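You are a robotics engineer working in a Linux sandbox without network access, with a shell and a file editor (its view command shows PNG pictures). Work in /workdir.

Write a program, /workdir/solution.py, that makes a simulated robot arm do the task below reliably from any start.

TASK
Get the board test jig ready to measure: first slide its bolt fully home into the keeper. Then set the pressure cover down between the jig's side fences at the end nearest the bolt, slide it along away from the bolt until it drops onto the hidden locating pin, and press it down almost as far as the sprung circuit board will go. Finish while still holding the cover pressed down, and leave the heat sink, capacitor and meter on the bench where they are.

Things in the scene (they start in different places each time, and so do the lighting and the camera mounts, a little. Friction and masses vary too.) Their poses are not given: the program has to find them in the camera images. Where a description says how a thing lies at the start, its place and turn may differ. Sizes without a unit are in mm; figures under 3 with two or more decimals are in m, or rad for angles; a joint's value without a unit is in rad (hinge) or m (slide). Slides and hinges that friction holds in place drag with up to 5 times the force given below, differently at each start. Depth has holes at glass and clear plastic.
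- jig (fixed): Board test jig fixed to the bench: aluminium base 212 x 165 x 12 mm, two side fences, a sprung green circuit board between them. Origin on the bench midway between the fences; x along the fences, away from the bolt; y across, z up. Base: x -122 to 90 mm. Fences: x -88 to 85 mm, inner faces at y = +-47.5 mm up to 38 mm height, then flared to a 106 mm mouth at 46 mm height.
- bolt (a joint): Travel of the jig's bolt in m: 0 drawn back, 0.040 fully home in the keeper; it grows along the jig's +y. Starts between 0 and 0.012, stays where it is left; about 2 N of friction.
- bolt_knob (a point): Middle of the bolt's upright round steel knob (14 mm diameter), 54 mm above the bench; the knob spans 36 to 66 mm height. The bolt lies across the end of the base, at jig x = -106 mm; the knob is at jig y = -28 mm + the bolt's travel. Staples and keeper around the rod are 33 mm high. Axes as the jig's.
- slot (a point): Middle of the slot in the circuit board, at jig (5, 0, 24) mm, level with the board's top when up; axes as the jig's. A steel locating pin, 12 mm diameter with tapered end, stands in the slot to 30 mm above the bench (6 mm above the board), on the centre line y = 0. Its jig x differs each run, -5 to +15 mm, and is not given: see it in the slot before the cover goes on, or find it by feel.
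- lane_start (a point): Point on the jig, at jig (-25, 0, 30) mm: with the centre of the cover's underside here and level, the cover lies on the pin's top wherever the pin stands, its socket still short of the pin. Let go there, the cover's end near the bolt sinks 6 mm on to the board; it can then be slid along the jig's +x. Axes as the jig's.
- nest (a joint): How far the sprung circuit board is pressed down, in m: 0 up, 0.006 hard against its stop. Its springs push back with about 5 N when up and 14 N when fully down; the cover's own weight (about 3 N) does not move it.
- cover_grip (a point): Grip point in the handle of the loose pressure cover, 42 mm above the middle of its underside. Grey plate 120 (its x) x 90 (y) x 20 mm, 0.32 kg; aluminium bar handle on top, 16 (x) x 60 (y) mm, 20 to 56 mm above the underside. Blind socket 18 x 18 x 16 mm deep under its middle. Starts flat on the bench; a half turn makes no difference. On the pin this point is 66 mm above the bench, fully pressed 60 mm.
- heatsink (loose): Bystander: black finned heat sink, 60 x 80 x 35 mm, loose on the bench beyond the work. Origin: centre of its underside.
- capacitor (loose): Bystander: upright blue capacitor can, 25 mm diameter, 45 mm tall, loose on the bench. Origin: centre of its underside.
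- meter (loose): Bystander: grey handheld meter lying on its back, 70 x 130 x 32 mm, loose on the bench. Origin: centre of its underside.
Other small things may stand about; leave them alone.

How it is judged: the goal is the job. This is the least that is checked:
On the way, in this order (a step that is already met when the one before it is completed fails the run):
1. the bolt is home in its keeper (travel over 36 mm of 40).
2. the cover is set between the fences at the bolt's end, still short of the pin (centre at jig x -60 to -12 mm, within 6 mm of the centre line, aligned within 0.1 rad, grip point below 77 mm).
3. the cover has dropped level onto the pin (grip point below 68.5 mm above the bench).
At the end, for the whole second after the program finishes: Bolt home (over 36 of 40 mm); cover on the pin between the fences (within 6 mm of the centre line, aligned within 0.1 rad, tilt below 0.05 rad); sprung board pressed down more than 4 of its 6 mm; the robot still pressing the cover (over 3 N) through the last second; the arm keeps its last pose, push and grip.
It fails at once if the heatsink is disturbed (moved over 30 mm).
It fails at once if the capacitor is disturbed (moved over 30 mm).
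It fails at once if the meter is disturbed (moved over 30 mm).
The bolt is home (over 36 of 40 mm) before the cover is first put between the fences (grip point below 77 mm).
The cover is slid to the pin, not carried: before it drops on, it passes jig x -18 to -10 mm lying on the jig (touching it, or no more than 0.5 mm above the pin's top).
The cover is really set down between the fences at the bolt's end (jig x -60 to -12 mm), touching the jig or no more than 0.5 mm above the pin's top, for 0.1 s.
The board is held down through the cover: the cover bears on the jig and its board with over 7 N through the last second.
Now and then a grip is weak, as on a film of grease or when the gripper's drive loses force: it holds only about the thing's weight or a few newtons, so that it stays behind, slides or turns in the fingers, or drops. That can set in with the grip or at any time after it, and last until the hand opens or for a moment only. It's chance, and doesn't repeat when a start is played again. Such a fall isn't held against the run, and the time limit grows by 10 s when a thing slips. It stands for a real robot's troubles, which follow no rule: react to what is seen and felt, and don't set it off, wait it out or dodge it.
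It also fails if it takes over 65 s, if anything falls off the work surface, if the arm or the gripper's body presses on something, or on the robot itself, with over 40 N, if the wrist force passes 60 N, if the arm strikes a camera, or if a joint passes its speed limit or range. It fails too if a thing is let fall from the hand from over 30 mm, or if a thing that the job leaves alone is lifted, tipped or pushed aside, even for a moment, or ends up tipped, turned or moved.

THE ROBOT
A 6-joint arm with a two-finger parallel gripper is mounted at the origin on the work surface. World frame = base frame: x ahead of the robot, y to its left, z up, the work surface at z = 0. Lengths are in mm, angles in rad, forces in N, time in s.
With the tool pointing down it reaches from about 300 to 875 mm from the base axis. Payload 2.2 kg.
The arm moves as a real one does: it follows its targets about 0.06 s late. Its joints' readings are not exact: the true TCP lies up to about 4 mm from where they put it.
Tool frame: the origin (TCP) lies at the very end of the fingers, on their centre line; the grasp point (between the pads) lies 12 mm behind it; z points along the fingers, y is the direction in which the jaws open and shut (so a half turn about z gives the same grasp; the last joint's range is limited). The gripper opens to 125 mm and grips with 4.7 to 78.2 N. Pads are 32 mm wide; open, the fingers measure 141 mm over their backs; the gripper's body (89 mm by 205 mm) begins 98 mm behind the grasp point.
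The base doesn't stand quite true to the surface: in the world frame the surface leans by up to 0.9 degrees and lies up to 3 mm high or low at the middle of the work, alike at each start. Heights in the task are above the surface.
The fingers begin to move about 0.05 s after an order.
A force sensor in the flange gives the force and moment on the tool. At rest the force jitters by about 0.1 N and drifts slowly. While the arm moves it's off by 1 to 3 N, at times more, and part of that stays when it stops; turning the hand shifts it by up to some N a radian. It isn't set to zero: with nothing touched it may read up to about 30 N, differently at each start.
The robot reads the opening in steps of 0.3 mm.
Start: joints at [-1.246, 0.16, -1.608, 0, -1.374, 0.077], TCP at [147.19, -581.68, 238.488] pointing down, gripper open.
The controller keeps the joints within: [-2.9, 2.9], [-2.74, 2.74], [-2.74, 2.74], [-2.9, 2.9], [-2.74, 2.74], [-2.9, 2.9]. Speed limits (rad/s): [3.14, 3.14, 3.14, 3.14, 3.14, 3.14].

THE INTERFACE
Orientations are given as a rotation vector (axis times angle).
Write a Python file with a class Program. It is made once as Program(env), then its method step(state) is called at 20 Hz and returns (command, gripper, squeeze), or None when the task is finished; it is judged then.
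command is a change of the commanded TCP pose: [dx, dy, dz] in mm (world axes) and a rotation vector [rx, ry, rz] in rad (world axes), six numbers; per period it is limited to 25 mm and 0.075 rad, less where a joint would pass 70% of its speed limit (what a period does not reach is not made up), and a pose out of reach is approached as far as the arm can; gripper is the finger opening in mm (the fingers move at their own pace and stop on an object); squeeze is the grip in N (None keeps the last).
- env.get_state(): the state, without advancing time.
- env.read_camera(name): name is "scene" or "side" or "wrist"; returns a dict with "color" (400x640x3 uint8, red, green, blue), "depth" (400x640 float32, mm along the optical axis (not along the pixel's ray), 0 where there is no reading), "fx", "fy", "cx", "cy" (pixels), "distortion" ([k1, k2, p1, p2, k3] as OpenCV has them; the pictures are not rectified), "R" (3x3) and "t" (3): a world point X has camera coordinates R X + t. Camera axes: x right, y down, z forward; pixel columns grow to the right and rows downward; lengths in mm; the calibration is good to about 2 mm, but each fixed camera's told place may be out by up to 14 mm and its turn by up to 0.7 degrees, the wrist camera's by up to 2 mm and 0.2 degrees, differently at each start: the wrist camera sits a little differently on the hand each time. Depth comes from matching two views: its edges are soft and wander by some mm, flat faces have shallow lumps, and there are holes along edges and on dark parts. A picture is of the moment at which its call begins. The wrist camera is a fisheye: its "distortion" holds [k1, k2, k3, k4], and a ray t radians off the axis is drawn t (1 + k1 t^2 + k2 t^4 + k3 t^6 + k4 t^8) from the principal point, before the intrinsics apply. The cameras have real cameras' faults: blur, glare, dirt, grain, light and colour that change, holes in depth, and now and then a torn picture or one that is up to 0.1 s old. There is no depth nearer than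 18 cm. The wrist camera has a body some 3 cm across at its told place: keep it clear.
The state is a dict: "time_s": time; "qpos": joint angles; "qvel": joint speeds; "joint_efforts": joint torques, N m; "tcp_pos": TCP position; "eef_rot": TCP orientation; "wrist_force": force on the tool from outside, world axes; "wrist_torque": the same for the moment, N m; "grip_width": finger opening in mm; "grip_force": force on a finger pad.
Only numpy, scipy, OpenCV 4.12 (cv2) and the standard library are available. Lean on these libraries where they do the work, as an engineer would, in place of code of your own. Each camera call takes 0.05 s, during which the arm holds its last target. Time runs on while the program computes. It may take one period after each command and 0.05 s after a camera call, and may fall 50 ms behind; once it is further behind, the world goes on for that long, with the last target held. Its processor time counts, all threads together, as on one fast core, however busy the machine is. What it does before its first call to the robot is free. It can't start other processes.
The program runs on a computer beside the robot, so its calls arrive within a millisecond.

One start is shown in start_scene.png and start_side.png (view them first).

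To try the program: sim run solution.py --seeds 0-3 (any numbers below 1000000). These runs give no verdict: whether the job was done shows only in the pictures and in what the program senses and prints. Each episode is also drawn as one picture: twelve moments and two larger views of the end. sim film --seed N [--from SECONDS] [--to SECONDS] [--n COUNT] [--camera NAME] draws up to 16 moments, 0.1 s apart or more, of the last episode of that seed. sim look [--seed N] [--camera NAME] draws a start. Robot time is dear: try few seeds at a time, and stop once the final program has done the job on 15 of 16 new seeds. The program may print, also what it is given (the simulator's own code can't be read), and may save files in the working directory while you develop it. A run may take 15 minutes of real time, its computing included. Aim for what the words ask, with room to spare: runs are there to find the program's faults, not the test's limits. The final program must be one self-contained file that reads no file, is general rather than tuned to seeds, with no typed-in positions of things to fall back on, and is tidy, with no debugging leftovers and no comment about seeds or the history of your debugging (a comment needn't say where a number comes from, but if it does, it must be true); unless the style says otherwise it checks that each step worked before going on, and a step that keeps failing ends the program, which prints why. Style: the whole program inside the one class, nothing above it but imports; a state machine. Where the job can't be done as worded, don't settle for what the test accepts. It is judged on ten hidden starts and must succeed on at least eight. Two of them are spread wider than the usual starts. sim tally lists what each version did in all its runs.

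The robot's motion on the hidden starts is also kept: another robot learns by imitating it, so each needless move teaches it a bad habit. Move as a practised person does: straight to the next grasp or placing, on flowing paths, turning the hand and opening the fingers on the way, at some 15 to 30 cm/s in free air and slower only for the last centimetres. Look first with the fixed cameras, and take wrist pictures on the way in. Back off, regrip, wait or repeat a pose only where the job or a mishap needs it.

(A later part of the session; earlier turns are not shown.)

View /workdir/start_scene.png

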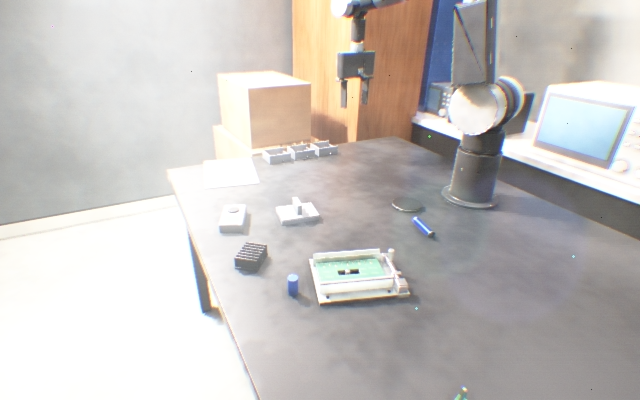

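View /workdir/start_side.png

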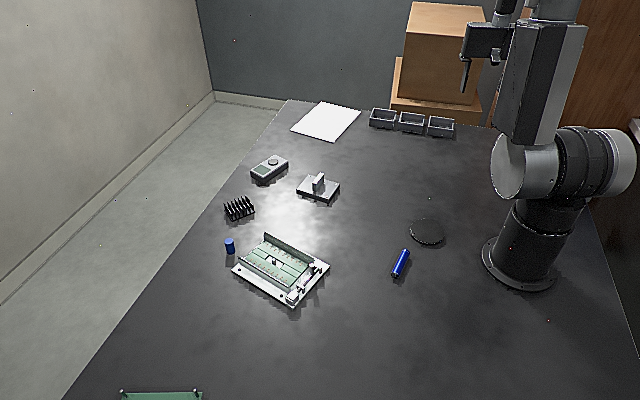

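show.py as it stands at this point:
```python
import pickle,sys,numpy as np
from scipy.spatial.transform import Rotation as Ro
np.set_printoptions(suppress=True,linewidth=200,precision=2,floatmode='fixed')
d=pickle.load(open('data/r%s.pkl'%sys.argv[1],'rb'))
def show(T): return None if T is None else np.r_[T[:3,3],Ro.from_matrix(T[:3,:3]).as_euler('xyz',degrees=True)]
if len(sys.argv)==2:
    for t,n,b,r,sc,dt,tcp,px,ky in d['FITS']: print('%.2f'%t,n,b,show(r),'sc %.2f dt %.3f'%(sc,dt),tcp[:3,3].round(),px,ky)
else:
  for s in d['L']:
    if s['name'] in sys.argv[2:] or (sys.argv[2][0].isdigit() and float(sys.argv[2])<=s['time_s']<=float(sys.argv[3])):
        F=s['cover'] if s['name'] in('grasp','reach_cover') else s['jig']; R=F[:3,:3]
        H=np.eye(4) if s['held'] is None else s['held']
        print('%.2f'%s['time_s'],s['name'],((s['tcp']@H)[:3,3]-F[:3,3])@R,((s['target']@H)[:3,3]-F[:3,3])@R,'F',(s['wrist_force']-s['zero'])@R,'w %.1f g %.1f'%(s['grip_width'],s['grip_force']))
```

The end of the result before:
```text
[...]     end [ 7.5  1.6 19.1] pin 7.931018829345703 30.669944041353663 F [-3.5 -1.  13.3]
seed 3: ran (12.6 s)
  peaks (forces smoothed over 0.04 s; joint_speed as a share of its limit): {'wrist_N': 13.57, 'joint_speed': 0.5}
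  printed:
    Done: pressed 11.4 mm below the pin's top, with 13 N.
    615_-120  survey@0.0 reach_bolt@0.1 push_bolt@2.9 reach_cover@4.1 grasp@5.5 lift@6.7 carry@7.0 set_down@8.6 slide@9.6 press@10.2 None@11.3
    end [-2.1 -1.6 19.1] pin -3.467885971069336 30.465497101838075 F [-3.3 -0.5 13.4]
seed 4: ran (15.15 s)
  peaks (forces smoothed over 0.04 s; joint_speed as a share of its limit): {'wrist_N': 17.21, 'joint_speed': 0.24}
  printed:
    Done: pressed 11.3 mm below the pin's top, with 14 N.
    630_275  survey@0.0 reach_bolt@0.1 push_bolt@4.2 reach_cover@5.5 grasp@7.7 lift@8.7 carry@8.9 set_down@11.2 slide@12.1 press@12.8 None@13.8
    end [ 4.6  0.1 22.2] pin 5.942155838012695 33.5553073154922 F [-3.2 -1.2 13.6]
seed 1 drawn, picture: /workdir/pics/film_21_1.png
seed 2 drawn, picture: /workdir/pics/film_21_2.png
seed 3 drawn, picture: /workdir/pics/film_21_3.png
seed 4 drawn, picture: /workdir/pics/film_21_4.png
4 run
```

```bash
cd /workdir; python3 show.py 630_275; python3 show.py 630_275 3.3 14; python3 show.py 595_-75 8.8 12
```

View /workdir/pics/film_21_4.png

```text
3.40 reach_bolt 13 [634.67 274.15   1.51   0.48   0.09 -17.23] sc 0.55 dt 0.032 [485.00 188.00 114.00] None -28.0
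3.65 reach_bolt 13 [634.43 274.49   1.61   0.42   0.11 -17.12] sc 0.47 dt 0.032 [504.00 227.00 109.00] 6.155473709106445 -24.036788940429688
7.35 reach_cover 2 [ 545.03 -252.15   -2.45   -0.13   -0.08  161.52] sc 0.25 dt 0.017 [ 543.00 -172.00  100.00] 5.942155838012695 -24.10533905029297
7.65 reach_cover 2 [ 544.81 -252.22   -2.68   -0.20   -0.09  161.68] sc 0.23 dt 0.012 [ 544.00 -226.00   98.00] 5.942155838012695 -24.10533905029297
8.90 lift 2 [ 540.53 -249.73    9.69   -0.23   -0.61  161.93] sc 0.17 dt 0.016 [ 540.00 -250.00   33.00] 5.942155838012695 -24.10533905029297
10.90 carry 2 [600.23 221.21  77.85  -0.41  -0.13 163.25] sc 0.17 dt 0.022 [600.00 221.00 101.00] 5.942155838012695 -24.10533905029297
10.90 carry 13 [634.72 274.36   1.46   0.55  -0.09 -17.48] sc 1.04 dt 0.015 [600.00 221.00 101.00] 5.942155838012695 -24.10533905029297
11.20 carry 2 [606.19 267.39  77.25  -0.60   0.02 162.94] sc 0.18 dt 0.017 [605.00 267.00 100.00] 5.942155838012695 -24.10533905029297
11.20 carry 13 [634.61 273.96   1.49   0.40  -0.12 -17.21] sc 0.48 dt 0.024 [605.00 267.00 100.00] 5.942155838012695 -24.10533905029297
3.30 reach_bolt [-121.85 -148.25  118.15] [-116.70 -119.13  114.63] F [ 3.28 -0.22  0.81] w 0.6 g 0.0
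3.35 reach_bolt [-119.64 -134.43  116.17] [-114.86 -107.22  112.92] F [3.25 1.01 0.56] w 0.6 g 0.0
3.40 reach_bolt [-117.67 -125.27  113.49] [-113.81  -99.67  110.83] F [3.38 0.89 0.29] w 0.6 g 0.0
3.50 reach_bolt [-115.83 -108.42  110.17] [-112.25  -88.94  109.56] F [ 3.02  1.91 -1.40] w 0.6 g 0.0
3.55 reach_bolt [-115.21 -104.74  109.81] [-110.91  -79.78  108.50] F [ 1.50 -6.90  0.76] w 0.6 g 0.0
3.60 reach_bolt [-112.63  -92.49  108.92] [-109.68  -71.61  107.58] F [ 3.48  3.01 -0.06] w 0.6 g 0.0
3.65 reach_bolt [-111.10  -82.97  108.04] [-108.54  -64.61  104.87] F [-1.12  0.63 -0.48] w 0.6 g 0.0
3.75 reach_bolt [-109.25  -71.06  105.92] [-107.68  -58.43  100.67] F [0.04 1.50 0.29] w 0.6 g 0.0
3.80 reach_bolt [-108.73  -68.46  104.78] [-107.01  -53.70   94.91] F [-0.16 -3.88  2.15] w 0.6 g 0.0
3.85 reach_bolt [-106.79  -60.41  101.52] [-106.51  -50.48   87.59] F [0.48 1.62 2.05] w 0.6 g 0.0
3.90 reach_bolt [-106.05  -54.49   96.13] [-106.25  -48.82   80.08] F [-0.94  1.03  1.13] w 0.6 g 0.0
3.95 reach_bolt [-105.44  -50.73   88.51] [-106.12  -48.07   72.56] F [0.10 1.22 1.19] w 0.6 g 0.0
4.00 reach_bolt [-106.16  -49.60   79.61] [-106.07  -47.68   65.72] F [-0.31 -0.51 -0.61] w 0.6 g 0.0
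4.05 reach_bolt [-106.38  -49.02   71.50] [-106.05  -47.46   60.05] F [-0.09  0.65 -1.26] w 0.6 g 0.0
4.10 reach_bolt [-106.28  -48.86   64.52] [-106.04  -47.35   56.00] F [ 0.46  0.18 -0.80] w 0.6 g 0.0
4.15 reach_bolt [-106.53  -49.00   58.49] [-106.04  -47.30   53.57] F [-0.11 -0.43 -0.59] w 0.6 g 0.0
4.20 push_bolt [-106.92  -49.39   53.97] [-106.02  -45.53   52.88] F [ 0.23 -0.20 -0.08] w 0.6 g 0.0
4.25 push_bolt [-106.96  -49.48   51.50] [-106.02  -42.12   52.83] F [ 0.19 -0.51 -0.15] w 0.6 g 0.0
4.30 push_bolt [-107.00  -48.51   50.68] [-106.02  -38.12   52.87] F [ 0.80 -1.14  0.15] w 0.6 g 0.0
4.35 push_bolt [-107.20  -45.53   50.57] [-106.02  -34.12   52.91] F [-0.68 -1.64  0.29] w 0.6 g 0.0
4.40 push_bolt [-106.47  -40.25   51.21] [-106.02  -30.12   52.89] F [-0.50 -0.29  1.10] w 0.6 g 0.0
4.45 push_bolt [-106.33  -37.01   51.68] [-106.02  -26.12   52.82] F [ 2.01 -6.46 -0.02] w 0.6 g 2.8
4.50 push_bolt [-106.28  -33.98   51.61] [-106.02  -22.12   52.76] F [ 1.11 -7.01  2.57] w 0.6 g 2.9
4.55 push_bolt [-106.35  -29.45   51.57] [-106.02  -18.12   52.70] F [ 1.38 -5.44  2.15] w 0.6 g 2.9
4.60 push_bolt [-106.30  -25.07   51.57] [-106.02  -14.12   52.64] F [ 0.56 -5.11  2.03] w 0.6 g 2.8
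4.65 push_bolt [-106.36  -21.32   51.52] [-106.02  -10.12   52.59] F [ 1.43 -5.85  3.87] w 0.6 g 2.9
4.70 push_bolt [-106.32  -17.17   51.56] [-106.02   -6.58   52.54] F [ 1.03 -5.78  3.88] w 0.6 g 2.9
4.75 push_bolt [-106.30  -13.06   51.58] [-106.02   -4.07   52.48] F [ 1.11 -5.66  4.82] w 0.6 g 2.9
4.80 push_bolt [-106.35   -9.33   51.51] [-106.02   -2.49   52.43] F [ 0.81 -5.75  5.38] w 0.6 g 2.9
4.85 push_bolt [-106.33   -6.23   51.54] [-106.02   -1.24   52.37] F [ 0.46 -4.47  5.54] w 0.6 g 2.8
4.90 push_bolt [-106.37   -4.37   51.49] [-106.02    0.01   52.32] F [ 0.55 -4.82  5.26] w 0.6 g 2.8
4.95 push_bolt [-106.38   -3.63   51.52] [-106.02    1.26   52.27] F [ 0.24 -6.88  6.31] w 0.6 g 3.9
5.00 push_bolt [-106.42   -3.64   51.51] [-106.02    2.51   52.22] F [ 0.71 -8.83  7.79] w 0.6 g 4.9
5.05 push_bolt [-106.40   -3.63   51.53] [-106.02    3.76   52.17] F [  1.07 -10.95   8.88] w 0.6 g 5.8
5.10 push_bolt [-106.41   -3.64   51.51] [-106.02    0.76   52.17] F [  0.80 -12.69  10.04] w 0.6 g 6.8
5.15 push_bolt [-106.39   -3.58   51.54] [-106.02   -2.24   52.17] F [  0.48 -13.68  12.29] w 0.6 g 7.8
5.20 push_bolt [-106.41   -3.70   51.54] [-106.16   -6.46   53.76] F [ 0.30  1.55 -1.58] w 0.6 g 5.7
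5.25 push_bolt [-106.37   -3.76   51.55] [-106.25   -8.87   56.99] F [ 0.24  7.98 -5.80] w 0.6 g 2.3
5.30 push_bolt [-106.95   -4.45   52.13] [-106.32  -10.06   61.79] F [ -0.64  14.31 -10.26] w 0.6 g 0.0
5.35 push_bolt [-107.78   -7.11   54.56] [-106.39  -10.73   68.17] F [ -1.89  11.60 -10.83] w 0.6 g 0.0
5.40 push_bolt [-107.74   -9.04   59.23] [-106.44  -11.12   76.20] F [ -1.05  11.96 -10.51] w 0.6 g 0.0
5.45 reach_cover [ 157.28 -523.17   67.58] [ 155.57 -520.00   84.71] F [-0.39  0.46  0.17] w 0.6 g 0.0
5.50 reach_cover [ 157.87 -521.92   75.15] [ 154.69 -516.37   90.31] F [0.62 0.67 0.91] w 0.6 g 0.0
5.55 reach_cover [ 157.05 -521.18   83.38] [ 153.29 -511.26   94.37] F [ 0.82 -0.77  1.77] w 6.3 g 0.0
5.60 reach_cover [ 155.02 -519.00   90.74] [ 151.34 -504.66   96.89] F [-0.07 -1.61  2.98] w 17.6 g 0.0
5.65 reach_cover [ 152.61 -514.94   96.32] [ 148.85 -496.55   98.26] F [ 0.18 -1.07  2.90] w 30.0 g 0.0
5.70 reach_cover [ 149.85 -509.09   99.85] [ 145.84 -486.91   99.09] F [-0.59 -0.59  4.29] w 36.6 g 0.0
5.75 reach_cover [ 147.41 -501.03  101.35] [ 142.35 -475.71   99.58] F [-0.22 -1.32  3.40] w 38.9 g 0.0
5.80 reach_cover [ 145.08 -490.81  101.43] [ 138.42 -462.90   99.83] F [ 0.07 -0.78  3.08] w 39.5 g 0.0
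5.85 reach_cover [ 142.43 -478.78  101.21] [ 134.38 -449.54   99.95] F [1.84 0.05 1.36] w 39.7 g 0.0
5.90 reach_cover [ 139.12 -465.53  101.13] [ 130.37 -436.16  100.03] F [1.70 0.66 1.87] w 40.0 g 0.0
5.95 reach_cover [ 134.92 -451.64  101.15] [ 126.36 -422.74  100.09] F [1.02 1.02 1.11] w 40.0 g 0.0
6.00 reach_cover [ 130.69 -437.79  101.20] [ 122.33 -409.29  100.15] F [0.73 1.50 1.60] w 40.0 g 0.0
6.05 reach_cover [ 126.53 -424.25  101.31] [ 118.29 -395.84  100.21] F [ 0.27 -0.04  1.22] w 40.0 g 0.0
6.10 reach_cover [ 122.41 -410.77  101.38] [ 114.25 -382.39  100.27] F [ 1.61 -0.28  2.04] w 40.0 g 0.0
6.15 reach_cover [ 118.33 -397.27  101.39] [ 110.21 -368.94  100.33] F [0.98 0.10 0.67] w 40.0 g 0.0
6.20 reach_cover [ 114.25 -383.84  101.44] [ 106.17 -355.48  100.38] F [ 1.37 -1.01  2.40] w 40.0 g 0.0
6.25 reach_cover [ 110.11 -370.42  101.49] [ 102.12 -342.03  100.43] F [2.06 0.24 1.78] w 40.0 g 0.0
6.30 reach_cover [ 106.10 -356.97  101.44] [  98.08 -328.58  100.47] F [2.30 0.68 2.11] w 40.0 g 0.0
6.35 reach_cover [ 102.04 -343.55  101.44] [  94.03 -315.13  100.50] F [3.07 0.97 1.54] w 40.0 g 0.0
6.40 reach_cover [  97.97 -330.08  101.46] [  89.99 -301.67  100.54] F [0.90 0.26 2.06] w 40.0 g 0.0
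6.45 reach_cover [  93.95 -316.65  101.43] [  85.95 -288.22  100.56] F [1.79 0.34 0.88] w 40.0 g 0.0
6.50 reach_cover [  89.84 -303.26  101.48] [  81.90 -274.77  100.59] F [ 2.49 -0.79  1.38] w 40.0 g 0.0
6.55 reach_cover [  85.81 -289.76  101.45] [  77.86 -261.32  100.61] F [ 0.95 -0.57  2.02] w 40.0 g 0.0
6.60 reach_cover [  81.73 -276.38  101.46] [  73.82 -247.88  100.62] F [ 2.24 -0.68  1.63] w 40.0 g 0.0
6.65 reach_cover [  77.70 -262.89  101.41] [  69.78 -234.42  100.63] F [ 2.12 -0.08  1.98] w 40.0 g 0.0
6.70 reach_cover [  73.64 -249.41  101.38] [  65.74 -220.97  100.63] F [1.74 0.01 1.43] w 40.0 g 0.0
6.75 reach_cover [  69.88 -235.85  101.37] [  61.72 -207.51  100.63] F [ 3.13 -0.43  2.31] w 40.0 g 0.0
6.80 reach_cover [  66.44 -222.24  101.09] [  57.73 -194.04  100.62] F [ 3.48 -1.39  1.11] w 40.0 g 0.0
6.85 reach_cover [  62.86 -208.73  100.64] [  53.77 -180.57  100.57] F [ 2.99 -0.85  1.12] w 40.0 g 0.0
6.90 reach_cover [  58.76 -195.28  100.55] [  49.79 -167.10  100.53] F [ 2.05 -1.46  2.00] w 40.0 g 0.0
6.95 reach_cover [  54.40 -181.95  100.62] [  45.79 -153.64  100.49] F [ 2.02 -1.88  3.12] w 40.0 g 0.0
7.00 reach_cover [  50.12 -168.55  100.58] [  41.77 -140.19  100.45] F [ 1.89 -0.67  2.12] w 40.0 g 0.0
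7.05 reach_cover [  45.91 -155.16  100.50] [  37.75 -126.73  100.40] F [ 2.23 -1.00  2.28] w 40.0 g 0.0
7.10 reach_cover [  41.97 -141.68  100.44] [  33.73 -113.28  100.36] F [ 3.16 -0.46  1.39] w 40.0 g 0.0
7.15 reach_cover [  37.91 -128.25  100.39] [ 29.71 -99.82 100.32] F [2.27 0.01 1.48] w 40.0 g 0.0
7.20 reach_cover [  34.02 -114.78  100.27] [ 25.70 -86.37 100.27] F [ 3.23 -0.56  1.60] w 40.0 g 0.0
7.25 reach_cover [  30.01 -101.37  100.18] [ 21.74 -73.11 100.22] F [ 2.87 -1.02  1.43] w 40.0 g 0.0
7.30 reach_cover [ 26.00 -87.92 100.14] [ 18.11 -60.92 100.18] F [ 1.46 -1.08  2.48] w 40.0 g 0.0
7.35 reach_cover [ 27.40 -75.29 102.28] [ 18.57 -50.85 102.01] F [ 2.12 -0.39  2.06] w 40.0 g 0.0
7.45 reach_cover [ 21.16 -55.72 101.81] [ 14.78 -40.37 101.58] F [2.13 5.00 1.78] w 40.0 g 0.0
7.50 reach_cover [ 20.56 -54.75 101.43] [ 11.58 -31.57 101.20] F [ 6.50 -8.57  2.10] w 40.0 g 0.0
7.55 reach_cover [ 15.72 -43.78 101.14] [  8.70 -23.75 100.88] F [ 1.55 -1.11  3.00] w 40.0 g 0.0
7.60 reach_cover [ 12.19 -31.96 100.73] [  6.19 -16.84 100.60] F [2.64 1.99 3.07] w 40.0 g 0.0
7.65 grasp [  9.03 -25.26 100.32] [  3.97 -11.32  98.90] F [-0.26 -0.40 -0.49] w 40.0 g 0.0
7.75 grasp [  5.90 -13.54  99.17] [ 2.35 -6.54 95.29] F [-1.23  5.21 -0.75] w 40.0 g 0.0
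7.80 grasp [  5.36 -13.78  98.10] [ 1.35 -3.69 90.08] F [-0.07 -2.83 -0.16] w 40.0 g 0.0
7.85 grasp [ 2.70 -8.74 95.57] [ 0.83 -2.28 83.30] F [-1.56  1.21  1.51] w 40.0 g 0.0
7.90 grasp [ 1.16 -3.38 90.61] [ 0.50 -1.37 75.77] F [-1.06  3.38  1.16] w 40.0 g 0.0
7.95 grasp [ 0.62 -2.15 83.43] [ 0.31 -0.84 68.21] F [ 0.52  0.33 -0.26] w 40.0 g 0.0
8.00 grasp [ 0.03 -1.45 75.68] [ 0.18 -0.53 60.64] F [-0.30  0.33 -0.21] w 40.0 g 0.0
8.05 grasp [ 0.23 -0.77 67.55] [ 0.12 -0.34 53.03] F [-1.19  2.33 -0.07] w 40.0 g 0.0
8.10 grasp [ 0.92 -0.77 59.23] [ 0.10 -0.22 45.38] F [-0.34  2.48 -1.34] w 40.0 g 0.0
8.15 grasp [ 1.38 -0.75 51.29] [ 0.11 -0.15 38.21] F [-0.50  2.41 -0.31] w 40.0 g 0.0
8.20 grasp [ 1.27 -0.56 43.78] [ 0.10 -0.10 32.23] F [-0.95  2.13 -0.98] w 40.0 g 0.0
8.25 grasp [ 1.26 -0.45 36.65] [ 0.10 -0.07 27.89] F [-0.92  1.35 -0.19] w 40.0 g 0.0
8.30 grasp [ 1.67 -0.35 30.30] [ 0.11 -0.05 25.16] F [-0.46  0.92 -1.01] w 40.0 g 0.0
8.35 grasp [ 2.25 -0.19 25.43] [ 0.11 -0.05 24.16] F [ 0.53 -0.19 -0.83] w 40.0 g 0.0
8.40 grasp [ 2.21 -0.11 23.63] [ 0.11 -0.05 23.16] F [ 4.88 -0.77  3.75] w 40.0 g 1.1
8.45 grasp [-0.07  0.13 23.47] [ 0.11 -0.05 23.91] F [ 0.57 -0.86 13.06] w 40.0 g 7.6
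8.50 grasp [-0.10  0.09 23.53] [ 0.11 -0.05 24.66] F [ 1.04 -0.39  6.63] w 40.0 g 3.0
8.55 grasp [ 0.05  0.17 23.55] [ 0.11 -0.05 24.66] F [1.09 0.16 6.61] w 34.0 g 3.2
8.60 grasp [ 0.39  0.25 23.50] [ 0.11 -0.05 24.66] F [1.64 0.81 4.63] w 23.0 g 2.3
8.65 lift [  69.12 -529.75    3.27] [  69.26 -529.52    5.92] F [ 0.41 -0.47 -2.52] w 15.8 g 61.5
8.70 lift [  69.14 -529.75    3.28] [  69.25 -529.50    9.13] F [ 0.82 -0.05 -3.41] w 15.8 g 61.6
8.75 lift [  68.61 -529.60    3.35] [  69.22 -529.46   13.88] F [ 2.84 -0.16 -9.43] w 15.8 g 61.3
8.80 lift [  65.84 -529.20    4.73] [  69.11 -529.40   20.17] F [ 0.97  0.45 -9.92] w 15.8 g 61.3
8.85 lift [  63.95 -529.10    8.64] [  68.97 -529.33   27.93] F [ -0.59   0.35 -10.42] w 15.8 g 61.3
8.90 carry [  64.08 -529.08   15.22] [  68.55 -527.66   37.34] F [-0.57  0.63 -0.14] w 15.8 g 61.3
9.00 carry [  71.32 -529.38   31.34] [  68.23 -524.40   47.52] F [ 3.95 -0.51  4.20] w 15.8 g 61.4
9.05 carry [  70.70 -529.18   36.13] [  67.56 -519.62   56.27] F [ 3.55 -1.83 -0.63] w 15.8 g 61.3
9.10 carry [  64.54 -527.21   43.89] [  66.25 -513.31   63.75] F [-4.02 -2.71  1.13] w 15.8 g 61.3
9.15 carry [  64.90 -522.60   53.91] [  64.70 -505.41   70.17] F [-0.46 -1.39  3.05] w 15.8 g 61.3
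9.20 carry [  67.24 -516.50   63.80] [  63.05 -495.92   75.53] F [ 0.73 -1.51  4.24] w 15.8 g 61.4
9.25 carry [  67.27 -508.51   71.71] [  61.15 -484.82   79.33] F [ 1.56 -2.67  2.84] w 15.8 g 61.4
9.30 carry [  65.97 -498.45   77.70] [  58.96 -472.10   81.50] F [ 0.71 -1.16  3.12] w 15.8 g 61.3
9.35 carry [  64.60 -487.00   82.06] [  56.59 -458.33   82.38] F [ 0.30 -1.27  4.45] w 15.8 g 61.3
9.40 carry [  62.66 -474.30   84.55] [  54.22 -444.56   82.85] F [ 0.06 -1.33  3.31] w 15.8 g 61.4
9.45 carry [  59.81 -460.27   85.22] [  51.82 -430.77   83.07] F [ 0.82 -0.86  2.86] w 15.8 g 61.3
9.50 carry [  56.38 -445.60   84.89] [  49.36 -416.94   83.12] F [ 0.27 -0.48  1.74] w 15.8 g 61.3
9.55 carry [  52.86 -431.41   84.41] [  46.84 -403.08   83.09] F [0.60 0.13 2.93] w 15.8 g 61.3
9.60 carry [  49.83 -417.69   84.18] [  44.28 -389.23   83.04] F [-0.08 -0.41  2.25] w 15.8 g 61.3
9.65 carry [  46.93 -403.84   84.06] [  41.71 -375.38   82.99] F [ 0.34 -1.12  2.59] w 15.8 g 61.3
9.70 carry [  44.15 -390.03   83.95] [  39.12 -361.54   82.92] F [-0.35 -1.03  2.65] w 15.8 g 61.3
9.75 carry [  41.64 -376.24   83.83] [  36.54 -347.70   82.86] F [ 0.27 -0.43  2.99] w 15.8 g 61.3
9.80 carry [  39.14 -362.44   83.74] [  33.97 -333.86   82.79] F [ 1.02 -1.67  2.94] w 15.8 g 61.3
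9.85 carry [  36.56 -348.68   83.62] [  31.39 -320.02   82.71] F [ 0.03 -1.78  2.34] w 15.8 g 61.3
9.90 carry [  34.00 -334.86   83.51] [  28.82 -306.19   82.63] F [-1.45 -1.44  2.37] w 15.8 g 61.3
9.95 carry [  31.24 -321.16   83.41] [  26.23 -292.36   82.55] F [ 0.53 -1.74  2.10] w 15.8 g 61.3
10.00 carry [  27.94 -307.63   83.13] [  23.61 -278.55   82.46] F [-0.48 -1.61  2.88] w 15.8 g 61.3
10.05 carry [  25.05 -293.91   82.69] [  20.97 -264.75   82.34] F [-1.63 -1.25  1.35] w 15.8 g 61.3
10.10 carry [  22.39 -280.23   82.41] [  18.34 -250.95   82.22] F [-1.01 -0.55  1.28] w 15.8 g 61.3
10.15 carry [  20.14 -266.40   82.38] [  15.73 -237.15   82.09] F [-0.52 -0.88  1.99] w 15.8 g 61.3
10.20 carry [  17.91 -252.51   82.33] [  13.15 -223.34   81.98] F [0.17 0.67 2.72] w 15.8 g 61.3
10.25 carry [  15.64 -238.63   82.18] [  10.59 -209.53   81.86] F [0.37 0.52 1.83] w 15.8 g 61.3
10.30 carry [  13.16 -224.78   82.04] [   8.03 -195.72   81.74] F [ 0.13 -0.34  1.38] w 15.8 g 61.3
10.35 carry [  10.53 -211.05   81.90] [   5.47 -181.91   81.62] F [-0.02 -0.21  0.80] w 15.8 g 61.3
10.40 carry [   7.90 -197.35   81.66] [   2.91 -168.11   81.49] F [-0.72  0.28  1.76] w 15.8 g 61.3
10.45 carry [   5.37 -183.54   81.52] [   0.35 -154.31   81.36] F [-0.03 -0.19  1.55] w 15.8 g 61.3
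10.50 carry [   2.80 -169.79   81.35] [  -2.20 -140.51   81.23] F [-0.67 -1.38  1.23] w 15.8 g 61.3
10.55 carry [   0.25 -156.04   81.22] [  -4.76 -126.71   81.10] F [-0.38 -0.78  2.01] w 15.8 g 61.3
10.60 carry [  -2.34 -142.28   81.02] [  -7.31 -112.92   80.97] F [ 0.15 -1.24  1.12] w 15.8 g 61.3
10.65 carry [  -4.91 -128.54   80.82] [ -9.86 -99.12  80.84] F [-0.19 -1.46  1.76] w 15.8 g 61.3
10.70 carry [  -7.47 -114.80   80.66] [-12.41 -85.33  80.70] F [ 0.65 -1.08  1.57] w 15.8 g 61.3
10.75 carry [ -10.02 -101.04   80.48] [-14.87 -72.00  80.58] F [ 0.62 -1.79  1.01] w 15.8 g 61.3
10.80 carry [-12.57 -87.33  80.29] [-17.12 -59.76  80.46] F [ 0.88 -1.16  1.83] w 15.8 g 61.3
10.85 carry [-15.11 -73.71  80.08] [-19.18 -48.60  80.36] F [-0.13  0.49  1.67] w 15.8 g 61.3
10.90 carry [-17.19 -60.78  80.22] [-20.81 -38.43  80.52] F [-1.02  0.09  1.99] w 15.8 g 61.3
11.00 carry [-21.13 -43.01  79.56] [-22.60 -29.12  80.35] F [-0.79  6.08  0.99] w 15.8 g 61.3
11.05 carry [-21.66 -42.62  79.65] [-24.07 -21.50  80.22] F [-0.24 -7.12  3.35] w 15.8 g 61.4
11.10 carry [-21.51 -34.03  79.07] [-25.25 -14.98  80.11] F [ 2.82 -1.61  1.06] w 15.8 g 61.3
11.15 carry [-24.44 -23.33  79.08] [-26.29  -9.43  80.03] F [-1.36  0.93  2.39] w 15.8 g 61.3
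11.20 set_down [-25.51 -14.68  79.15] [-27.00  -5.08  78.32] F [-0.81  3.13 -0.19] w 15.8 g 61.3
11.30 set_down [-26.90  -6.69  78.65] [-27.44  -2.54  75.00] F [-0.81  3.64 -0.51] w 15.8 g 61.3
11.35 set_down [-26.98  -6.80  78.00] [-27.64  -1.43  70.95] F [-1.50 -1.85  1.15] w 15.8 g 61.4
11.40 set_down [-26.21  -4.32  75.57] [-27.72  -0.80  66.94] F [1.13 1.86 1.17] w 15.8 g 61.3
11.45 set_down [-27.22  -2.17  71.42] [-27.80  -0.40  62.93] F [-0.41  3.38  0.25] w 15.8 g 61.3
11.50 set_down [-27.77  -1.74  66.53] [-27.86  -0.20  58.86] F [ 0.03  1.94 -1.26] w 15.8 g 61.3
11.55 set_down [-27.25  -1.65  62.37] [-27.88  -0.10  54.80] F [ 0.16  1.11 -0.59] w 15.8 g 61.3
11.60 set_down [-26.96  -1.25  58.49] [-27.89  -0.05  50.74] F [ 0.03  1.18 -0.43] w 15.8 g 61.3
11.65 set_down [-26.99  -0.97  54.51] [-27.89  -0.02  46.69] F [ 0.39  1.67 -0.24] w 15.8 g 61.3
11.70 set_down [-27.17  -1.05  50.39] [-27.89  -0.02  43.19] F [-0.19  0.06 -0.14] w 15.8 g 61.3
11.75 set_down [-27.30  -1.11  46.31] [-27.89  -0.02  39.69] F [0.09 0.25 0.10] w 15.8 g 61.3
11.80 set_down [-27.58  -1.23  42.39] [-27.89  -0.02  36.19] F [ 0.12 -0.02  0.21] w 15.8 g 61.3
11.85 set_down [-27.73  -1.29  38.86] [-27.89  -0.02  33.53] F [-0.35 -0.77  0.71] w 15.8 g 61.3
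11.90 set_down [-27.56  -1.07  35.62] [-27.89  -0.02  31.84] F [-0.24 -0.66  0.72] w 15.8 g 61.3
11.95 set_down [-27.46  -1.11  33.56] [-27.89  -0.02  31.78] F [-4.02 -1.80 16.57] w 15.8 g 61.5
12.00 set_down [-26.09   0.35  33.55] [-27.89  -0.02  31.94] F [-1.73 -0.31 14.90] w 15.8 g 61.2
12.05 set_down [-26.06   0.39  33.54] [-27.89  -0.02  32.04] F [-1.62 -0.50 12.37] w 15.8 g 61.1
12.10 slide [-26.07   0.44  33.53] [-26.27  -0.02  32.18] F [-2.06 -0.51 13.78] w 15.8 g 61.2
12.15 slide [-26.05   0.35  33.51] [-23.52  -0.02  32.28] F [-1.56 -0.64 12.13] w 15.8 g 61.2
12.20 slide [-26.06   0.37  33.55] [-20.77  -0.02  32.41] F [-3.18 -1.71 13.16] w 15.8 g 61.3
12.25 slide [-24.87   0.84  33.56] [-18.02  -0.02  32.51] F [-4.47 -0.20 12.09] w 15.8 g 61.2
12.30 slide [-21.54   1.48  33.56] [-15.27  -0.02  32.59] F [-3.04 -0.27 10.87] w 15.8 g 61.1
12.35 slide [-18.37   1.56  33.57] [-12.52  -0.02  32.68] F [-2.09  0.01 11.91] w 15.8 g 61.1
12.40 slide [-15.75   1.46  33.56] [-9.77 -0.02 32.78] F [-2.61 -0.41 11.69] w 15.8 g 61.1
12.45 slide [-13.20   1.49  33.55] [-7.02 -0.02 32.86] F [-3.06 -0.21 11.07] w 15.8 g 61.1
12.50 slide [-10.45   1.40  33.53] [-4.27 -0.02 32.94] F [-2.95 -0.45 11.12] w 15.8 g 61.1
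12.55 slide [-7.72  1.32 33.49] [-1.52 -0.02 33.01] F [-2.41 -0.15 10.42] w 15.8 g 61.0
12.60 slide [-5.03  1.29 33.48] [ 0.81 -0.02 33.08] F [-2.91  0.29 10.25] w 15.8 g 61.0
12.65 slide [-2.35  1.18 33.34] [ 2.49 -0.02 33.13] F [-1.95  0.45  9.65] w 15.8 g 61.0
12.70 slide [ 0.48  1.18 32.78] [ 3.54 -0.02 32.74] F [0.35 0.56 1.82] w 15.8 g 60.8
12.75 press [ 1.83  0.12 31.06] [ 3.54 -0.02 31.49] F [-0.23  0.05  0.06] w 15.8 g 60.7
12.80 press [ 2.03 -1.28 29.88] [ 3.54 -0.02 30.24] F [-0.55 -1.40 -0.03] w 15.8 g 60.7
12.85 press [ 2.59 -1.47 29.11] [ 3.54 -0.02 28.99] F [ 0.80 -0.01  0.29] w 15.8 g 60.7
12.90 press [ 2.15 -1.70 28.40] [ 3.54 -0.02 27.74] F [-0.59 -0.53  0.74] w 15.8 g 60.7
12.95 press [ 2.26 -1.45 27.63] [ 3.54 -0.02 26.49] F [-1.85 -1.11  4.32] w 15.8 g 60.6
13.00 press [ 3.28 -0.77 27.63] [ 3.54 -0.02 25.24] F [-0.58 -0.44  3.17] w 15.8 g 60.7
13.05 press [ 4.04 -0.17 27.16] [ 3.54 -0.02 23.99] F [-1.20 -0.44  7.06] w 15.8 g 60.6
13.10 press [ 4.07 -0.17 26.28] [ 3.54 -0.02 22.96] F [-1.90 -0.66  7.50] w 15.8 g 60.6
13.15 press [ 4.06 -0.14 25.26] [ 3.54 -0.02 22.18] F [-2.50 -1.31  8.80] w 15.8 g 60.7
13.20 press [ 4.49  0.04 24.49] [ 3.54 -0.02 21.60] F [-2.05 -0.67 10.37] w 15.8 g 60.8
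13.25 press [ 4.59  0.12 23.79] [ 3.54 -0.02 21.19] F [-2.55 -0.74 11.34] w 15.8 g 60.8
13.30 press [ 4.56  0.13 23.32] [ 3.54 -0.02 20.90] F [-2.66 -0.99 12.23] w 15.8 g 60.8
13.35 press [ 4.62  0.13 23.07] [ 3.54 -0.02 20.67] F [-3.01 -1.14 12.51] w 15.8 g 60.8
13.40 press [ 4.61  0.13 22.88] [ 3.54 -0.02 20.49] F [-2.97 -1.33 12.78] w 15.8 g 60.8
13.45 press [ 4.61  0.14 22.76] [ 3.54 -0.02 20.34] F [-2.92 -1.27 12.98] w 15.8 g 60.8
13.50 press [ 4.62  0.11 22.65] [ 3.51 -0.02 20.19] F [-3.31 -1.38 12.76] w 15.8 g 60.8
13.55 press [ 4.58  0.16 22.51] [ 3.50 -0.02 20.04] F [-3.16 -1.46 13.02] w 15.8 g 60.8
13.60 press [ 4.58  0.10 22.41] [ 3.46 -0.02 19.89] F [-3.38 -1.29 13.43] w 15.8 g 60.8
13.65 press [ 4.59  0.11 22.32] [ 3.44 -0.02 19.89] F [-3.22 -1.35 13.41] w 15.8 g 60.8
13.70 press [ 4.61  0.17 22.25] [ 3.39 -0.02 19.89] F [-3.46 -1.16 13.49] w 15.8 g 60.8
13.75 press [ 4.58  0.14 22.19] [ 3.38 -0.02 19.89] F [-3.07 -1.39 13.44] w 15.8 g 60.8
13.80 press [ 4.62  0.16 22.25] [ 3.37 -0.02 19.89] F [-3.17 -1.13 13.71] w 15.8 g 60.8
13.85 None [ 4.60  0.13 22.22] [ 3.37 -0.02 19.89] F [-3.21 -1.17 13.59] w 15.8 g 60.8
8.80 carry [-12.94 110.01  79.93] [-16.76  80.47  80.01] F [ 0.47 -0.08  1.61] w 15.8 g 62.0
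8.85 carry [-14.52  96.02  80.07] [-18.58  67.47  80.01] F [ 0.75 -0.29  2.10] w 15.8 g 62.0
8.90 carry [-16.53  82.13  80.06] [-20.25  55.56  80.01] F [-0.45 -0.20  0.96] w 15.8 g 62.0
8.95 carry [-18.51  68.65  79.98] [-21.77  44.74  80.01] F [-0.26 -0.15  1.31] w 15.8 g 62.0
9.00 carry [-18.94  58.14  78.84] [-22.01  36.69  79.37] F [-0.11 -1.05  1.43] w 15.8 g 62.0
9.10 carry [-21.73  40.75  78.52] [-23.52  27.55  79.62] F [-0.59 -6.80  1.63] w 15.8 g 62.0
9.15 carry [-22.13  40.52  78.44] [-24.76  20.11  79.75] F [1.47 8.82 2.22] w 15.8 g 62.0
9.20 carry [-23.15  31.50  78.70] [-25.79  13.76  79.82] F [1.79 1.74 2.42] w 15.8 g 62.0
9.25 set_down [-25.65  20.41  79.51] [-27.13   8.59  78.62] F [-0.95 -3.25  0.50] w 15.8 g 62.0
9.35 set_down [-26.90  10.68  79.22] [-27.58   4.91  75.43] F [-0.91 -3.94  0.12] w 15.8 g 62.0
9.40 set_down [-27.24  10.65  78.23] [-27.82   2.94  71.38] F [-0.69  4.13  0.64] w 15.8 g 62.0
9.45 set_down [-27.00   6.56  75.67] [-27.93   1.78  67.36] F [0.12 0.69 1.18] w 15.8 g 62.0
9.50 set_down [-27.42   2.73  71.42] [-27.99   1.04  63.33] F [-0.49 -2.47  0.04] w 15.8 g 62.0
9.55 set_down [-27.67   2.23  66.67] [-28.03   0.63  59.25] F [ 0.04  1.01 -0.59] w 15.8 g 62.0
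9.60 set_down [-27.56   1.57  62.52] [-28.03   0.40  55.17] F [-0.21  0.69  0.08] w 15.8 g 62.0
9.65 set_down [-27.36   0.88  58.57] [-28.02   0.25  51.09] F [-0.07 -1.07  0.16] w 15.8 g 62.0
9.70 set_down [-27.33   0.84  54.47] [-28.01   0.16  47.02] F [0.22 0.01 0.32] w 15.8 g 62.0
9.75 set_down [-27.62   0.93  50.30] [-28.01   0.16  43.52] F [-0.27  0.42  0.24] w 15.8 g 62.0
9.80 set_down [-27.85   0.85  46.22] [-28.01   0.16  40.02] F [-0.55 -0.42  0.31] w 15.8 g 62.0
9.85 set_down [-28.14   0.89  42.34] [-28.01   0.16  36.52] F [-0.42 -0.09 -0.45] w 15.8 g 62.0
9.90 set_down [-28.26   0.93  38.87] [-28.01   0.16  33.86] F [-0.68  0.21 -0.71] w 15.8 g 62.0
9.95 set_down [-28.01   0.74  35.59] [-28.01   0.16  32.18] F [-0.06 -0.08 -0.98] w 15.8 g 62.0
10.00 set_down [-28.22   0.77  32.56] [-28.01   0.16  31.38] F [ 0.53  0.02 -1.39] w 15.8 g 62.0
10.05 set_down [-28.81   0.94  30.38] [-28.01   0.16  30.58] F [ 0.34  0.18 -0.87] w 15.8 g 62.0
10.10 set_down [-28.83   0.88  29.97] [-28.01   0.16  29.78] F [-1.23  0.94  0.50] w 15.8 g 61.1
10.15 set_down [-27.49   0.28  29.87] [-28.01   0.16  28.98] F [ 0.84 -0.27  0.59] w 15.8 g 61.0
10.20 set_down [-27.31   0.25  29.74] [-28.01   0.16  28.18] F [-0.47  0.51  3.83] w 15.8 g 61.1
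10.25 set_down [-27.28   0.13  29.72] [-28.01   0.16  28.23] F [-2.07  1.24  9.55] w 15.8 g 61.3
10.30 set_down [-27.28   0.13  29.67] [-28.01   0.16  28.37] F [-3.11  2.04 13.83] w 15.8 g 61.5
10.35 set_down [-27.23   0.13  29.69] [-28.01   0.16  28.51] F [-3.39  2.07 14.32] w 15.8 g 61.5
10.40 slide [-27.27   0.13  29.67] [-26.39   0.16  28.65] F [-3.05  2.26 14.12] w 15.8 g 61.5
10.45 slide [-27.24   0.15  29.66] [-23.64   0.16  28.80] F [-3.10  2.32 14.53] w 15.8 g 61.5
10.50 slide [-27.15   0.09  29.66] [-20.89   0.16  29.00] F [-5.57  2.78 17.13] w 15.8 g 61.6
10.55 slide [-25.22  -0.81  29.69] [-18.14   0.16  29.17] F [-5.27  0.66 15.27] w 15.8 g 61.6
10.60 slide [-21.96  -1.62  29.71] [-15.39   0.16  29.29] F [-2.84 -0.29 13.18] w 15.8 g 61.5
10.65 slide [-19.06  -1.83  29.72] [-12.64   0.16  29.41] F [-3.56 -0.00 13.10] w 15.8 g 61.6
10.70 slide [-16.51  -1.90  29.75] [-10.11   0.16  29.55] F [-4.13 -0.11 13.79] w 15.8 g 61.6
10.75 slide [-13.97  -1.86  29.71] [-8.26  0.16 29.67] F [-3.75  0.03 12.99] w 15.8 g 61.6
10.80 slide [-11.27  -1.88  29.69] [-6.99  0.16 29.78] F [-3.46  0.41 12.37] w 15.8 g 61.6
10.85 slide [-9.02 -1.88 29.62] [-6.19  0.16 29.86] F [-2.57  0.55 11.10] w 15.8 g 61.5
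10.90 slide [-7.62 -1.79 29.28] [-5.65  0.16 29.87] F [-1.50 -0.28  7.66] w 15.8 g 61.3
10.95 slide [-6.58 -1.27 28.03] [-5.33  0.16 29.43] F [1.99 0.12 1.08] w 15.8 g 61.0
11.00 press [-6.42 -0.83 27.52] [-5.33  0.16 28.18] F [ 1.51 -0.31 -0.15] w 15.8 g 61.0
11.05 press [-6.17 -0.71 27.50] [-5.33  0.16 26.93] F [0.50 0.04 1.10] w 15.8 g 61.0
11.10 press [-5.88 -0.50 26.83] [-5.33  0.16 25.68] F [ 1.71 -0.09  1.82] w 15.8 g 61.0
11.15 press [-5.70 -0.21 25.80] [-5.33  0.16 24.43] F [ 2.00 -0.06 -0.23] w 15.8 g 61.0
11.20 press [-5.49  0.03 24.53] [-5.33  0.16 23.18] F [ 1.78  0.08 -0.01] w 15.8 g 61.0
11.25 press [-5.50  0.05 23.69] [-5.33  0.16 21.93] F [0.20 0.27 4.49] w 15.8 g 61.4
11.30 press [-5.30 -0.06 23.41] [-5.33  0.16 20.68] F [-1.23  0.39  6.19] w 15.8 g 61.4
11.35 press [-5.30 -0.04 22.35] [-5.33  0.16 19.68] F [-1.29  0.65  7.02] w 15.8 g 61.5
11.40 press [-5.31 -0.06 21.15] [-5.33  0.16 18.98] F [-1.75  0.58  8.65] w 15.8 g 61.6
11.45 press [-5.27 -0.04 20.15] [-5.33  0.16 18.53] F [-2.18  0.40 10.15] w 15.8 g 61.7
11.50 press [-5.25 -0.02 19.41] [-5.33  0.16 18.27] F [-2.20  0.60 11.05] w 15.8 g 61.7
11.55 press [-5.23 -0.02 19.05] [-5.33  0.16 18.09] F [-2.30  0.72 11.92] w 15.8 g 61.7
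11.60 press [-5.27 -0.02 18.90] [-5.33  0.16 17.94] F [-2.66  0.99 12.18] w 15.8 g 61.7
11.65 press [-5.28 -0.05 18.78] [-5.33  0.16 17.79] F [-2.71  0.80 12.16] w 15.8 g 61.7
11.70 press [-5.30 -0.02 18.71] [-5.33  0.16 17.64] F [-3.01  0.74 12.33] w 15.8 g 61.7
11.75 press [-5.27 -0.03 18.63] [-5.33  0.16 17.49] F [-2.76  1.04 12.52] w 15.8 g 61.8
11.80 press [-5.24 -0.00 18.53] [-5.34  0.16 17.49] F [-3.07  0.87 12.56] w 15.8 g 61.8
11.85 press [-5.25 -0.01 18.42] [-5.35  0.16 17.49] F [-3.09  0.79 12.93] w 15.8 g 61.8
11.90 press [-5.24 -0.05 18.36] [-5.35  0.16 17.49] F [-3.00  1.04 12.76] w 15.8 g 61.8
11.95 press [-5.25 -0.04 18.40] [-5.37  0.16 17.49] F [-3.26  0.82 12.87] w 15.8 g 61.8
12.00 None [-5.25 -0.02 18.38] [-5.37  0.16 17.49] F [-3.00  0.52 12.63] w 15.8 g 61.8
```

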